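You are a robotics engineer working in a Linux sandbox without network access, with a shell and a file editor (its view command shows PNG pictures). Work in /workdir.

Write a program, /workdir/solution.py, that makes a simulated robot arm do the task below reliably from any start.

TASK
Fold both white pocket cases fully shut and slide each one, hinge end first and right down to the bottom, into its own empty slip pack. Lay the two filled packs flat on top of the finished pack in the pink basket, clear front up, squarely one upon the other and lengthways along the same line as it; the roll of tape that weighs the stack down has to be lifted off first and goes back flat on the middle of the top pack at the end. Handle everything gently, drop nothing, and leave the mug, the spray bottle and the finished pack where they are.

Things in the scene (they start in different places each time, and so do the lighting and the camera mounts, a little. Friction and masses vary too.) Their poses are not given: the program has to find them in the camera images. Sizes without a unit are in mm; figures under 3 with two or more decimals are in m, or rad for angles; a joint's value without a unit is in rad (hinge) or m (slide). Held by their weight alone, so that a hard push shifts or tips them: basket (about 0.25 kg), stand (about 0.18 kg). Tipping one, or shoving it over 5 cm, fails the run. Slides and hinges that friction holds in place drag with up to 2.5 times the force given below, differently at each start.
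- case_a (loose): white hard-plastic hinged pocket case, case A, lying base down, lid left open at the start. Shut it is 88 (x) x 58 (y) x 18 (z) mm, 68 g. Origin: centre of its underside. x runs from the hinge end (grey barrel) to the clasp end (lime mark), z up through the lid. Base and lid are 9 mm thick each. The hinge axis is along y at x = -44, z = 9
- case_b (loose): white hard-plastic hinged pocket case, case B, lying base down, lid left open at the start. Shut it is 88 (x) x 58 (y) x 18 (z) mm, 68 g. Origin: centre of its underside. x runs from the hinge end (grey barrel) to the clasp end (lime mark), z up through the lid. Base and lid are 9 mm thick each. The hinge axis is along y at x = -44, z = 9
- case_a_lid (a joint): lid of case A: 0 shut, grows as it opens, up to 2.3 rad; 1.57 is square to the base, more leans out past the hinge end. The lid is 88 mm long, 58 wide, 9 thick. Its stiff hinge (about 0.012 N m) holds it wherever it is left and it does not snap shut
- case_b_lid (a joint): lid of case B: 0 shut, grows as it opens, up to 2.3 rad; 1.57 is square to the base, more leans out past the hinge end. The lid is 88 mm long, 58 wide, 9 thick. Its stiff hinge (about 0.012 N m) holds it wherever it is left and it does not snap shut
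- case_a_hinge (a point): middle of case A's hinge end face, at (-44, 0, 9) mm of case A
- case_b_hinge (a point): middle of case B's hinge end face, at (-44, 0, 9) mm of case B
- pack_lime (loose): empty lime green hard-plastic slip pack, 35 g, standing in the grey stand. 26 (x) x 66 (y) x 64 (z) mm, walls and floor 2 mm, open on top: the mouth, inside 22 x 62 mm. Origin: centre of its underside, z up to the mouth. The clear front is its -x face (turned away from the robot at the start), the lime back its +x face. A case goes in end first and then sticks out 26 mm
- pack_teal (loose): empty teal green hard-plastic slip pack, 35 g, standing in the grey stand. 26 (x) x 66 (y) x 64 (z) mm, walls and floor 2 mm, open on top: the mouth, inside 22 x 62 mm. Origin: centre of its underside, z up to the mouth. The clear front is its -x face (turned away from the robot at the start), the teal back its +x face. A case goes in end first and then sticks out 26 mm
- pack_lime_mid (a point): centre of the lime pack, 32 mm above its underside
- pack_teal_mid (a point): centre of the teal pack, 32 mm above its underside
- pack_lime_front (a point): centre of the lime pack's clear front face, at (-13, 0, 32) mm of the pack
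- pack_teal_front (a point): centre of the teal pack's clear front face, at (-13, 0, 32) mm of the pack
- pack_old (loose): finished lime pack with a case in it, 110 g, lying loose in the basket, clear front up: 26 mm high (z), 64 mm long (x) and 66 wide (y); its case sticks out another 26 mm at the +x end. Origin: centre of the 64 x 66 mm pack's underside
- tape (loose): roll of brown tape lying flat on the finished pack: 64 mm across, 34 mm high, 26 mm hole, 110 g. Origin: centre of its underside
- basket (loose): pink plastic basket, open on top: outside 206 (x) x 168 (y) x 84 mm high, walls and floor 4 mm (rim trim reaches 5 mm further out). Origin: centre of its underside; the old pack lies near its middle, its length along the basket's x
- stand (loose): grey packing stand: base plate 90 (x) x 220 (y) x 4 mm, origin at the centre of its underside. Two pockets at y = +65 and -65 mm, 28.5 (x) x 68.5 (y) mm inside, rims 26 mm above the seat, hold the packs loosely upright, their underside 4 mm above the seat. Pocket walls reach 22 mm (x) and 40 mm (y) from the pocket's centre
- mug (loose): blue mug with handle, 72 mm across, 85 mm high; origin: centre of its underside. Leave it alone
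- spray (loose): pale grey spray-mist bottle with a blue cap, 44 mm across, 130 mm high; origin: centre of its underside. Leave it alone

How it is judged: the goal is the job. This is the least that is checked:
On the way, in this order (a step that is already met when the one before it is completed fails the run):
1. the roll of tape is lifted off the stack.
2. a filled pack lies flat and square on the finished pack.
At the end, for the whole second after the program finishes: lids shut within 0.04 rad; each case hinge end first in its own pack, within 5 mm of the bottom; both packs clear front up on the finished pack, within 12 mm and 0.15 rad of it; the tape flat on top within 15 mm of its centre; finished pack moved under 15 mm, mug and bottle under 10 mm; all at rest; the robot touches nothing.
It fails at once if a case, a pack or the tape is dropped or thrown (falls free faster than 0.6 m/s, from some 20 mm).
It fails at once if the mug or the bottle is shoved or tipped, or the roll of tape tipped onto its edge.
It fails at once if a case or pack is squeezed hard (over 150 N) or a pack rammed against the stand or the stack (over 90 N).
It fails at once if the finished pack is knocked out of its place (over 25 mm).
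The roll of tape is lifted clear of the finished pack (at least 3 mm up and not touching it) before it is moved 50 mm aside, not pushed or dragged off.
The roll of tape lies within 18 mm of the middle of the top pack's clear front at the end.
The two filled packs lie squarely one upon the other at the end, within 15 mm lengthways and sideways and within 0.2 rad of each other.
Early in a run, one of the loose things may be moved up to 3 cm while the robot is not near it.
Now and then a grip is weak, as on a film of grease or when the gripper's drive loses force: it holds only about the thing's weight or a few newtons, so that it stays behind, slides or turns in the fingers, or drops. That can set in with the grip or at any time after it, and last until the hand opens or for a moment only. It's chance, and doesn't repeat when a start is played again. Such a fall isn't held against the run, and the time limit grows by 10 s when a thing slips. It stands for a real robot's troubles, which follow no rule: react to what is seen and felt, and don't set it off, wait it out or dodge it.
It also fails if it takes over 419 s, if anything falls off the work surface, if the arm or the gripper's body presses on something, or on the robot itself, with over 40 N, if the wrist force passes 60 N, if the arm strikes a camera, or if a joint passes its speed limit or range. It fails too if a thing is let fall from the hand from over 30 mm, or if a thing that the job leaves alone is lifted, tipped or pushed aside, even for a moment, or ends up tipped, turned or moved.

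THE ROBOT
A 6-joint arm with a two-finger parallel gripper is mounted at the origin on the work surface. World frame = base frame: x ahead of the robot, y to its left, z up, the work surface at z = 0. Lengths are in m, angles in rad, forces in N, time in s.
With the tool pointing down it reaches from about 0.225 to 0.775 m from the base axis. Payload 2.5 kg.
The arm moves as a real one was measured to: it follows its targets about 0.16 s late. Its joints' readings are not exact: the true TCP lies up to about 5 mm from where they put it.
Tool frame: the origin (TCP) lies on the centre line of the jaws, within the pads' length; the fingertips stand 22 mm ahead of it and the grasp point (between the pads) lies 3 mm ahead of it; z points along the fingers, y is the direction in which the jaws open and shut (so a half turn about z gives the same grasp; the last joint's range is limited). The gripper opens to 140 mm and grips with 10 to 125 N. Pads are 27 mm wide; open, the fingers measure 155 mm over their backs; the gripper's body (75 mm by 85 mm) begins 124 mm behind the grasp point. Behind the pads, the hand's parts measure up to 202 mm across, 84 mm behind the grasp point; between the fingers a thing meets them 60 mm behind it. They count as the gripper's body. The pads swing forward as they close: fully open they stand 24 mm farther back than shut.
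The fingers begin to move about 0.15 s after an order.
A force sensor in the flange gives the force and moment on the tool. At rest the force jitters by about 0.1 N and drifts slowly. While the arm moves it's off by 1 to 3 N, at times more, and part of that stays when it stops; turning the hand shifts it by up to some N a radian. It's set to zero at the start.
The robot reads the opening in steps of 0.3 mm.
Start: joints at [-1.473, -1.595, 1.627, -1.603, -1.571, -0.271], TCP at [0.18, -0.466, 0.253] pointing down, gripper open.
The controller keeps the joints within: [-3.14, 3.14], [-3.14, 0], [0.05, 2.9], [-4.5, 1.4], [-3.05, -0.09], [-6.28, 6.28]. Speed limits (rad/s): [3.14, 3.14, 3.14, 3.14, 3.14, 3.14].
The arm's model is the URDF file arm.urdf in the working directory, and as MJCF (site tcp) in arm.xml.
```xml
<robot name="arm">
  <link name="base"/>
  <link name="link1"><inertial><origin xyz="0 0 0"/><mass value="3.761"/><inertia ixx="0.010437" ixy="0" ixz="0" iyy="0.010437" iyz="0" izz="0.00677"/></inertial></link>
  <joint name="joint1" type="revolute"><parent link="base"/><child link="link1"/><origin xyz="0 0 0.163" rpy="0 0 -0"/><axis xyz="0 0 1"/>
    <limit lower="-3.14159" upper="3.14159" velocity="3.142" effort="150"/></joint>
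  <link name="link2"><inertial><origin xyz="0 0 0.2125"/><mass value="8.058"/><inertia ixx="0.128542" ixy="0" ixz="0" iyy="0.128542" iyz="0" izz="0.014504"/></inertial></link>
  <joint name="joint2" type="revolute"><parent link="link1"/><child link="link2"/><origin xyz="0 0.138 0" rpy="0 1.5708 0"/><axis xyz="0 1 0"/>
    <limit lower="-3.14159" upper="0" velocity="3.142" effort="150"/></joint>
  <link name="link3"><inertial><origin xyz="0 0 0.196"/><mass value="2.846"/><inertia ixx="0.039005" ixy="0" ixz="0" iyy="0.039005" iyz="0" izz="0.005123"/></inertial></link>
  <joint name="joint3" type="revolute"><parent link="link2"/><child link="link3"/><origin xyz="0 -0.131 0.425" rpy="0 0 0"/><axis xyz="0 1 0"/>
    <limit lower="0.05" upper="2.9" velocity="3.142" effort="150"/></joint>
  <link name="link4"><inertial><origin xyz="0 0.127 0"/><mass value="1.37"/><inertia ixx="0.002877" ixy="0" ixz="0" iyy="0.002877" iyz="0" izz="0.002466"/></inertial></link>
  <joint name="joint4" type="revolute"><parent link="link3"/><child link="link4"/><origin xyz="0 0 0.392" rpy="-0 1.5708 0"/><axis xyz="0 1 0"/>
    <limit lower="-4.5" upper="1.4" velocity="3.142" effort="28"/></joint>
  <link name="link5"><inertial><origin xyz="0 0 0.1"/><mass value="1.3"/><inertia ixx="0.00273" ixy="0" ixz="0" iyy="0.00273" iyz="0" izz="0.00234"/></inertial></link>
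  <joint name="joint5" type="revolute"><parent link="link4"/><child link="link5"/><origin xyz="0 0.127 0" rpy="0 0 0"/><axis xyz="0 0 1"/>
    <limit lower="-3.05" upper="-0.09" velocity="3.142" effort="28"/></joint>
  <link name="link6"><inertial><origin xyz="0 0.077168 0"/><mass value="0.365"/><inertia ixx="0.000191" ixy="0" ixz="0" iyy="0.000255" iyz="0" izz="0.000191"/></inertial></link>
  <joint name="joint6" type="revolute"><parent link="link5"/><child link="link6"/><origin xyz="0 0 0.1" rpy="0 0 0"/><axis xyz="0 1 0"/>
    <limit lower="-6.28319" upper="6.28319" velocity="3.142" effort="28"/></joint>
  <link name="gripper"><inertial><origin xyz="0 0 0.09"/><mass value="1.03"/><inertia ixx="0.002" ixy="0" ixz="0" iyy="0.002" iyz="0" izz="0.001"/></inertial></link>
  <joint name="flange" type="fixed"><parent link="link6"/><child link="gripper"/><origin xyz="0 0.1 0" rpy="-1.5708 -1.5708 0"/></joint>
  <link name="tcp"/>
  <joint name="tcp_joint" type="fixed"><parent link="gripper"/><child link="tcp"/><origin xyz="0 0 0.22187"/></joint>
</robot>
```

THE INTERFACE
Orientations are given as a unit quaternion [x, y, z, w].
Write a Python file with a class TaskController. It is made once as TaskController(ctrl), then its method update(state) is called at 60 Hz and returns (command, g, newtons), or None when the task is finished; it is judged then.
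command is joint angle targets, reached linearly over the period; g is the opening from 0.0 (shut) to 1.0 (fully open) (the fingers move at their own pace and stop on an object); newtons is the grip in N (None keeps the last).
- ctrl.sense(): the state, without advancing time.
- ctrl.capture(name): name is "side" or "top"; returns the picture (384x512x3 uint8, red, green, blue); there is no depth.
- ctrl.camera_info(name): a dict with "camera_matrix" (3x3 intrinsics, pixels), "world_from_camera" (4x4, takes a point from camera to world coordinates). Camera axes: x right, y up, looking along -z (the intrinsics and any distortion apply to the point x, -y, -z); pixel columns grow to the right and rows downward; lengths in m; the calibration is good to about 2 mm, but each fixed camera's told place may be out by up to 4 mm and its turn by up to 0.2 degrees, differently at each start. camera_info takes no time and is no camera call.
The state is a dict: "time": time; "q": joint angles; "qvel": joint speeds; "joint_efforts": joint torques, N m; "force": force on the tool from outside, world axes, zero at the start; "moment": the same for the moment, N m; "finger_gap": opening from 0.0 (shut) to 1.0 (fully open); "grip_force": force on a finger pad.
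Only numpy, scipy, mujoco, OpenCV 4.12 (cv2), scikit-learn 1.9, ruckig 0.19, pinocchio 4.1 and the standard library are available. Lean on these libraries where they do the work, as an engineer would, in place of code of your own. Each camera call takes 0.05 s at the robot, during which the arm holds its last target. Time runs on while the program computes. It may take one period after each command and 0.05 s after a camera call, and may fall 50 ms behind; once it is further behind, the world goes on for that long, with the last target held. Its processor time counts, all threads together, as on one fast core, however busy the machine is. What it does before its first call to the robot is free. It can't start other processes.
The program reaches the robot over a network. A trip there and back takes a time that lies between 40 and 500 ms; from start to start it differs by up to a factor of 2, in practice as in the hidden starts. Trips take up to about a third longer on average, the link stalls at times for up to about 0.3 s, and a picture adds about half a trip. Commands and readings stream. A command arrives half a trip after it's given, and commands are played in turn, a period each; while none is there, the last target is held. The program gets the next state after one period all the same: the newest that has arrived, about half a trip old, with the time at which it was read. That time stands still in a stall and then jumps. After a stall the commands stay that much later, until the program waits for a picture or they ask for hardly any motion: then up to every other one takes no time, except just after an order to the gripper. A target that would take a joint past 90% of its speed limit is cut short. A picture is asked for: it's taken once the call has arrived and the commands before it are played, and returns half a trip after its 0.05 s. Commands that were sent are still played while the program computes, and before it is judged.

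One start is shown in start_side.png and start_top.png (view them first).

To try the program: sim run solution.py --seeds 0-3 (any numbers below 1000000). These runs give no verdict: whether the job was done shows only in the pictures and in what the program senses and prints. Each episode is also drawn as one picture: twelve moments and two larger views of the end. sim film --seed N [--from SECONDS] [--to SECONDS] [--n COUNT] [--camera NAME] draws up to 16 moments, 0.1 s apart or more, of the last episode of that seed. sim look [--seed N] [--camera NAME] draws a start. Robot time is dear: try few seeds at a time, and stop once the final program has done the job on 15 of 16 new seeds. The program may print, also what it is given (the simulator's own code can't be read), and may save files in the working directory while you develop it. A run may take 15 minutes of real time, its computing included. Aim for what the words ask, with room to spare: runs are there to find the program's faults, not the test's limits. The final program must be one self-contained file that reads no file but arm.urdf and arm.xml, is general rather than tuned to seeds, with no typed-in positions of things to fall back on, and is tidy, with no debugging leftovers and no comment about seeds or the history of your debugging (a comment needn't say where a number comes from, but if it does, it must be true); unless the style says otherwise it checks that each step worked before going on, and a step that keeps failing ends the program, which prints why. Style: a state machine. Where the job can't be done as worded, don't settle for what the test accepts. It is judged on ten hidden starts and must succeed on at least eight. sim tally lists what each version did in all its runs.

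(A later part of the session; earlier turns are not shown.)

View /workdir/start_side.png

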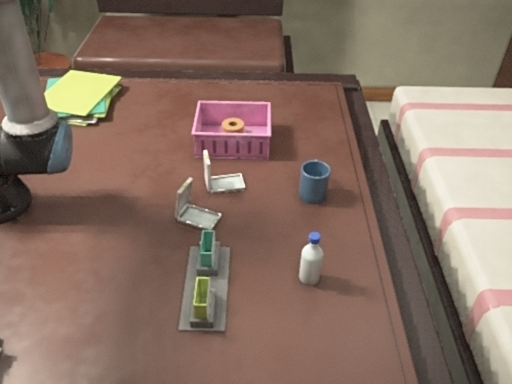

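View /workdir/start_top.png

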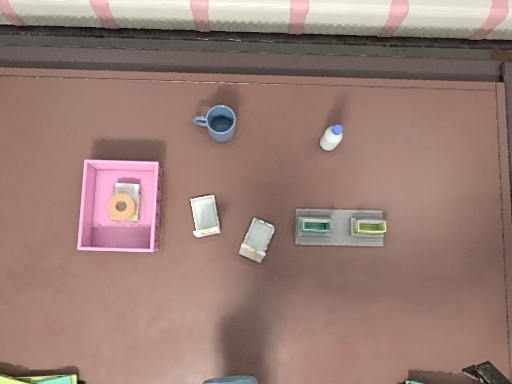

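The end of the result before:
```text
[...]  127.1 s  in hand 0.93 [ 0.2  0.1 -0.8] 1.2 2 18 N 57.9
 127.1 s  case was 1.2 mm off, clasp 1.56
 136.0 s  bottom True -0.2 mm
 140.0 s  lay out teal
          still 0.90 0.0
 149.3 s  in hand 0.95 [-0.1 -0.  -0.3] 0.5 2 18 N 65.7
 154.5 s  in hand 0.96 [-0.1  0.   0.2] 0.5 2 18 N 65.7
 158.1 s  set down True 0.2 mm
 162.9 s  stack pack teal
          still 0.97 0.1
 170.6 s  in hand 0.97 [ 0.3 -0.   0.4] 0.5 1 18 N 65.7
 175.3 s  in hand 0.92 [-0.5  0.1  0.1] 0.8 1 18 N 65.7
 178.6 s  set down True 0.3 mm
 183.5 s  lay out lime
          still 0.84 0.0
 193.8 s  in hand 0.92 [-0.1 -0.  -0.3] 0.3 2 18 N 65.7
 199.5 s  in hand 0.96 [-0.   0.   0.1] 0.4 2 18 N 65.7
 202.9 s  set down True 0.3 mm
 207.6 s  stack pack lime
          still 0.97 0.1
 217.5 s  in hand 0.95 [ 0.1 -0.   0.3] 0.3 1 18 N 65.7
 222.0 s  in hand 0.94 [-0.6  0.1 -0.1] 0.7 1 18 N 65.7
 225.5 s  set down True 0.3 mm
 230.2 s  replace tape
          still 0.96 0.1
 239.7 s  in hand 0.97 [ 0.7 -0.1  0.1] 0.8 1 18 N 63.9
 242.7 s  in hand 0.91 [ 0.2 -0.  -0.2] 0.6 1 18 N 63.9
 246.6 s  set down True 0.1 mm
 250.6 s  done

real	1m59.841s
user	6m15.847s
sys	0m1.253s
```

```bash
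cd /workdir; export OMP_NUM_THREADS=1; time python dev/mysim.py 4-43; grep -A22 '>>>' /tmp/my_1.log | cut -c1-260
```

```text
4 OK (6.0, 0.0, 0.4, 2.8) t=262 F=14  []
5 OK (10.0, 0.0, 99.0, 0.4) t=277 F=14  ["'replace tape' failed: it has moved in the fingers"]
6 OK (7.0, 0.0, 0.4, 2.5) t=272 F=13  []
7 OK (8.0, 1.8, 0.15, 2.1) t=254 F=14  []
8 OK (1.0, 0.0, 99.0, 0.8) t=281 F=14  ["'lift tape' failed: it has moved in the fingers"]
9 OK (6.0, 0.0, 99.0, 1.1) t=291 F=14  ["'lay out lime' failed: out of reach"]
10 OK (4.0, 0.0, 0.4, 2.5) t=253 F=15  []
11 OK (10.0, 0.0, 0.4, 2.7) t=256 F=14  []
12 OK (6.0, 1.7, 99.0, 0.7) t=270 F=14  ["'lay out lime' failed: out of reach", "'put back' failed: it slid out of the fingers"]
13 OK (4.0, 2.3, 0.4, 0.9) t=272 F=14  ["'insert case A lime' failed: it slid out of the fingers"]
14 OK (4.0, 5.6, 0.15, 2.7) t=259 F=14  []
15 OK (9.0, 1.8, 99.0, 1.1) t=256 F=15  []
16 OK (9.0, 1.8, 0.4, 0.4) t=269 F=14  ["'stack pack teal' failed: it slid out of the fingers"]
17 OK (10.0, 0.0, 99.0, 1.2) t=289 F=14  ["'replace tape' failed: it has moved in the fingers"]
18 OK (7.0, 6.8, 99.0, 0.7) t=266 F=14  []
19 OK (6.0, 6.4, 0.4, 0.6) t=270 F=13  ["'lay out lime' failed: it slid out of the fingers"]
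20 OK (6.0, 0.0, 99.0, 1.0) t=285 F=14  ["'lay out teal' failed: out of reach", "'put back' failed: it slid out of the fingers"]
21 ['teal off', 'tape', 'stand moved', 'force 324 at 218'] (6.0, 2.4, 0.15, 0.7) t=247 F=324  ["'lay out lime' failed: it met something on the way", "'lay out teal' failed: the fingers stopped at 141 mm, not 66 mm", "'lay out teal' failed: the fingers stopped at 105 mm, not 66 mm"]
22 ['lime off', 'lime case', 'teal off', 'teal case', 'tape'] (4.0, 0.2, 0.15, 1.3) t=104 F=14  ["'fold lid case A' failed: the fingers stopped at 44 mm, not 58 mm", "'fold lid case A' failed: the fingers stopped at 44 mm, not 58 mm", "'fold lid case A' failed: the fingers stopped at 44 mm, not 58 mm"]
23 OK (6.0, 0.0, 0.15, 1.1) t=260 F=14  []
24 ['lime off', 'lime case', 'teal off', 'teal case', 'tape'] (5.0, 2.7, 99.0, 1.8) t=125 F=15  ["'fold lid case B' failed: the fingers stopped at 44 mm, not 58 mm", "'fold lid case B' failed: the fingers stopped at 44 mm, not 58 mm", "'fold lid case B' failed: the fingers stopped at 44 mm, not 58 mm"]
25 OK (9.0, 0.8, 99.0, 1.2) t=256 F=14  []
26 OK (4.0, 4.1, 99.0, 0.9) t=276 F=14  ["'insert case A lime' failed: it slid out of the fingers"]
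27 OK (9.0, 0.0, 0.4, 0.7) t=248 F=14  []
28 OK (9.0, 0.0, 0.4, 1.3) t=259 F=15  []
29 OK (9.0, 3.5, 99.0, 2.3) t=263 F=14  []
30 OK (9.0, 3.5, 0.4, 0.8) t=272 F=14  ["'stack pack teal' failed: it slid out of the fingers"]
31 OK (7.0, 0.0, 0.15, 1.1) t=263 F=15  []
32 OK (6.0, 5.3, 0.4, 1.0) t=255 F=13  []
33 OK (7.0, 7.7, 99.0, 0.3) t=262 F=14  []
34 OK (9.0, 7.0, 99.0, 0.9) t=259 F=15  []
35 OK (9.0, 9.4, 99.0, 1.5) t=260 F=13  []
36 OK (5.0, 1.1, 0.15, 1.2) t=278 F=14  ["'insert case B teal' failed: it has moved in the fingers"]
37 OK (7.0, 2.4, 0.4, 0.7) t=275 F=13  ["'stack pack teal' failed: it slid out of the fingers"]
38 OK (7.0, 0.9, 99.0, 1.2) t=262 F=14  []
39 OK (7.0, 0.3, 0.4, 1.0) t=259 F=14  []
40 OK (8.0, 8.1, 0.15, 3.0) t=260 F=14  []
41 OK (6.0, 7.5, 0.15, 1.1) t=251 F=14  []
42 OK (6.0, 5.5, 99.0, 1.2) t=262 F=14  ["'lay out teal' failed: out of reach", "'put back' failed: the load would touch the table"]
43 OK (4.0, 1.1, 0.15, 0.9) t=271 F=14  ["'insert case A lime' failed: it has moved in the fingers"]
   >>> weak at 126.5 (5, np.float64(4.4), np.float64(0.15), np.float64(0.6))
 126.6 s  'insert case B teal' failed: it slid out of the fingers
 126.6 s  put back
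      ## case B err 261 true [ 566. -334.   50.] up [1. 0. 0.] j-0.00 | est case [541. -80.   9.] up [0. 0. 1.] j0.016
 130.6 s  insert case B teal
          still 0.96 0.1
 146.7 s  in hand 0.96 [ 0.1 -0.   0.4] 0.5 2 40 N 57.6
 151.4 s  in hand 0.91 [ 0.4 -0.   0.5] 1.2 2 18 N 57.9
 151.4 s  case was 1.2 mm off, clasp -1.07
 151.4 s  'insert case B teal' failed: the case is the wrong way round
 151.4 s  put back
 152.0 s  'put back' failed: out of reach
 155.4 s  lay out teal
          still 0.89 0.2
 167.5 s  in hand 0.92 [-0.7  0.   0.2] 1.6 2 18 N 65.7
 173.3 s  in hand 0.96 [-0.2  0.   0.2] 0.4 2 18 N 65.7
 176.8 s  set down True 0.2 mm
 181.6 s  stack pack teal
          still 0.97 0.1
 189.0 s  in hand 0.97 [ 0.1 -0.   0.2] 0.5 1 18 N 65.7
 194.6 s  in hand 0.93 [-0.5  0.1  0.4] 0.7 1 18 N 65.7
 197.9 s  set down True 0.1 mm
 203.9 s  lay out lime

real	13m6.246s
user	50m27.923s
sys	0m7.483s
```

```bash
cd /workdir; grep -B3 -A32 '>>>' /tmp/my_21.log | cut -c1-280; head -20 /tmp/my_22.log | cut -c1-330; head -24 /tmp/my_24.log | cut -c1-330; for s in 9 12 42; do grep -A12 '>>>' /tmp/my_$s.log | cut -c1-280; done
```

```text
 138.7 s  lay out lime
          still 0.88 0.1
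 147.6 s  in hand 0.95 [-0.8 -0.1 -0.1] 1.5 2 18 N 65.7
   >>> weak at 147.8 (6, np.float64(2.4), np.float64(0.15), np.float64(0.7))
 152.7 s  in hand 0.79 [17.3 -1.8  9. ] 19.7 2 25 N 66.0
 152.7 s     again 0.79 [17.4 -1.8  9.1] 20.0
 152.7 s  'lay out lime' failed: it met something on the way
 152.7 s  put back
 163.2 s  set down True 0.2 mm
      ## teal err 18 true [ 575. -239.   36.] up [ 0. -0.  1.] j0.00 | est filled pack [ 577. -257.   42.] up [0. 0. 1.] j-0.001
 167.2 s  stack pack lime
          still 0.97 0.2
 181.7 s  in hand 0.96 [0.3 0.1 0.4] 0.7 1 18 N 65.7
 186.4 s  in hand 0.91 [-0.2 -0.   0.9] 1.0 1 18 N 65.7
 189.7 s  set down True 0.1 mm
      ## teal err 18 true [ 575. -239.   36.] up [ 0. -0.  1.] j0.00 | est filled pack [ 577. -257.   42.] up [0. 0. 1.] j-0.001
 194.8 s  lay out teal
          still 0.29 0.5
 205.0 s  'lay out teal' failed: the fingers stopped at 141 mm, not 66 mm
      ## teal err 15 true [ 575. -231.   45.] up [0.05 0.29 0.96] j0.00 | est filled pack [ 577. -230.   44.] up [0. 0. 1.] j0.003
 208.6 s  lay out teal
          still 0.49 0.3
 219.7 s  'lay out teal' failed: the fingers stopped at 105 mm, not 66 mm
      ## teal err 2 true [ 574. -242.   47.] up [0.01 0.93 0.37] j0.00 | est filled pack [ 574. -235.   49.] up [0.01 0.94 0.33] j0.001
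 224.0 s  lay out teal
 224.0 s  'lay out teal' failed: the hand would lie too flat
      ## teal err 2 true [ 574. -242.   47.] up [0.01 0.93 0.37] j0.00 | est filled pack [ 574. -235.   50.] up [0.01 0.94 0.35] j0.001
 235.0 s  lay out teal
 235.0 s  'lay out teal' failed: the hand would lie too flat
      ## teal err 2 true [ 574. -242.   47.] up [0.01 0.93 0.37] j0.00 | est filled pack [ 574. -235.   50.] up [0.01 0.94 0.34] j0.001
 240.0 s  lay out teal
 240.0 s  'lay out teal' failed: the hand would lie too flat
      ## teal err 2 true [ 574. -242.   47.] up [0.01 0.93 0.37] j0.00 | est filled pack [ 574. -235.   50.] up [0.01 0.94 0.35] j0.001
 244.4 s  giving up on 'lay out teal': the hand would lie too flat
   0.0 s  calibrate
  21.7 s  8 sightings agree to 0.2 pixels
      ## case A err 22 true [461. 113.  28.] up [0. 0. 1.] j1.71 | est case [492. 110.  28.] up [0. 0. 1.] j1.657
  25.2 s  lift tape
          still 0.91 0.4
  35.7 s  in hand 0.84 [ 0.3 -0.   0.5] 0.9 1 18 N 63.9
  39.3 s  in hand 0.91 [ 0.4 -0.   1.2] 1.7 1 18 N 63.9
  42.7 s  set down True 0.1 mm
      ## case A err 22 true [461. 113.  28.] up [0. 0. 1.] j1.71 | est case [492. 110.  28.] up [0. 0. 1.] j1.657
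  47.0 s  fold lid case A
          still 0.46 0.1
  53.7 s  'fold lid case A' failed: the fingers stopped at 44 mm, not 58 mm
      ## case A err 22 true [461. 113.  28.] up [0. 0. 1.] j1.71 | est case [492. 110.  28.] up [0. 0. 1.] j1.657
  56.8 s  fold lid case A
          still 0.46 0.1
  64.7 s  'fold lid case A' failed: the fingers stopped at 44 mm, not 58 mm
      ## case A err 22 true [461. 113.  28.] up [0. 0. 1.] j1.71 | est case [492. 110.  28.] up [0. 0. 1.] j1.657
  67.8 s  fold lid case A
          still 0.46 0.1
  75.9 s  'fold lid case A' failed: the fingers stopped at 44 mm, not 58 mm
   0.0 s  calibrate
  20.8 s  8 sightings agree to 0.2 pixels
      ## case B err 18 true [504. -57.  28.] up [0. 0. 1.] j1.72 | est case [538. -58.  29.] up [0. 0. 1.] j1.553
  24.3 s  lift tape
          still 0.91 0.2
  34.1 s  in hand 0.86 [-0.  -0.   0.3] 1.3 1 18 N 63.9
  37.8 s  in hand 0.88 [-0.  -0.   0.7] 1.8 1 18 N 63.9
  41.4 s  set down True 0.1 mm
      ## case B err 18 true [504. -57.  28.] up [0. 0. 1.] j1.72 | est case [538. -58.  29.] up [0. 0. 1.] j1.553
  46.1 s  fold lid case A
          still 0.89 0.0
  57.9 s  press lid case A
  65.2 s  lid is down to -0.1 mm
      ## case B err 18 true [504. -57.  28.] up [0. 0. 1.] j1.72 | est case [538. -58.  29.] up [0. 0. 1.] j1.553
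  68.4 s  fold lid case B
          still 0.55 0.1
  73.8 s  'fold lid case B' failed: the fingers stopped at 44 mm, not 58 mm
      ## case B err 17 true [504. -57.  28.] up [0. 0. 1.] j1.72 | est case [538. -59.  29.] up [0. 0. 1.] j1.550
  76.9 s  fold lid case B
          still 0.55 0.1
  85.5 s  'fold lid case B' failed: the fingers stopped at 44 mm, not 58 mm
      ## case B err 17 true [504. -57.  28.] up [0. 0. 1.] j1.72 | est case [538. -59.  29.] up [0. 0. 1.] j1.550
  88.6 s  fold lid case B
          still 0.55 0.1
   >>> weak at 149.3 (6, np.float64(0.0), np.float64(99.0), np.float64(1.1))
 151.5 s  in hand 0.55 [-4.1 -0.7 -7.9] 11.8 2 18 N 65.7
 151.5 s     again 0.93 [ -1.9  -0.3 -24. ] 25.7
 151.5 s  'lay out lime' failed: out of reach
 151.5 s  put back
 165.8 s  set down False -7.0 mm
 170.0 s  lay out lime
          still 0.90 0.1
 179.2 s  in hand 0.94 [-0.1 -0.  -0.1] 0.2 2 18 N 65.7
 184.9 s  in hand 0.95 [-0.5  0.1  0.5] 1.1 2 18 N 65.7
 188.6 s  set down True -0.3 mm
 193.4 s  stack pack lime
          still 0.96 0.2
   >>> weak at 152.8 (6, np.float64(1.7), np.float64(99.0), np.float64(0.7))
 153.3 s  in hand 0.93 [ -0.3   0.  -16.9] 22.1 2 18 N 65.7
 153.3 s     again 0.91 [ -0.3   0.  -16.9] 22.1
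 153.3 s  'lay out lime' failed: out of reach
 153.3 s  put back
 164.3 s  'put back' failed: it slid out of the fingers
      ## lime err 4 true [ 514. -199.   39.] up [-0.87 -0.01 -0.49] j0.00 | est filled pack [ 507. -199.   33.] up [-0.9  -0.03 -0.44] j-0.001
 169.0 s  stack pack lime
          still 0.90 1.0
 182.5 s  in hand 0.93 [ 0.8 -0.2  2.3] 3.6 1 18 N 66.0
 189.1 s  in hand 0.77 [ 0.6 -0.   0.3] 3.6 2 18 N 66.0
 193.0 s  set down True 1.2 mm
 199.0 s  lay out teal
   >>> weak at 153.1 (6, np.float64(5.5), np.float64(99.0), np.float64(1.2))
 155.3 s  in hand 0.96 [-3.3  0.3 -7.4] 19.0 2 18 N 65.7
 155.3 s     again 0.96 [-3.3  0.3 -7.4] 19.1
 155.3 s  'lay out teal' failed: out of reach
 155.3 s  put back
 156.8 s  'put back' failed: the load would touch the table
      ## teal err 1 true [580. -61.  13.] up [-1. -0. -0.] j0.00 | est filled pack [573. -59.  12.] up [-1.  0.  0.] j0.000
 161.5 s  stack pack teal
          still 0.97 0.1
 176.4 s  in hand 0.97 [ 0.2 -0.   0.2] 0.5 1 18 N 65.7
 181.8 s  in hand 0.93 [-0.7 -0.   0.8] 1.1 1 18 N 65.7
 185.2 s  set down True 0.1 mm
 191.1 s  lay out lime
```

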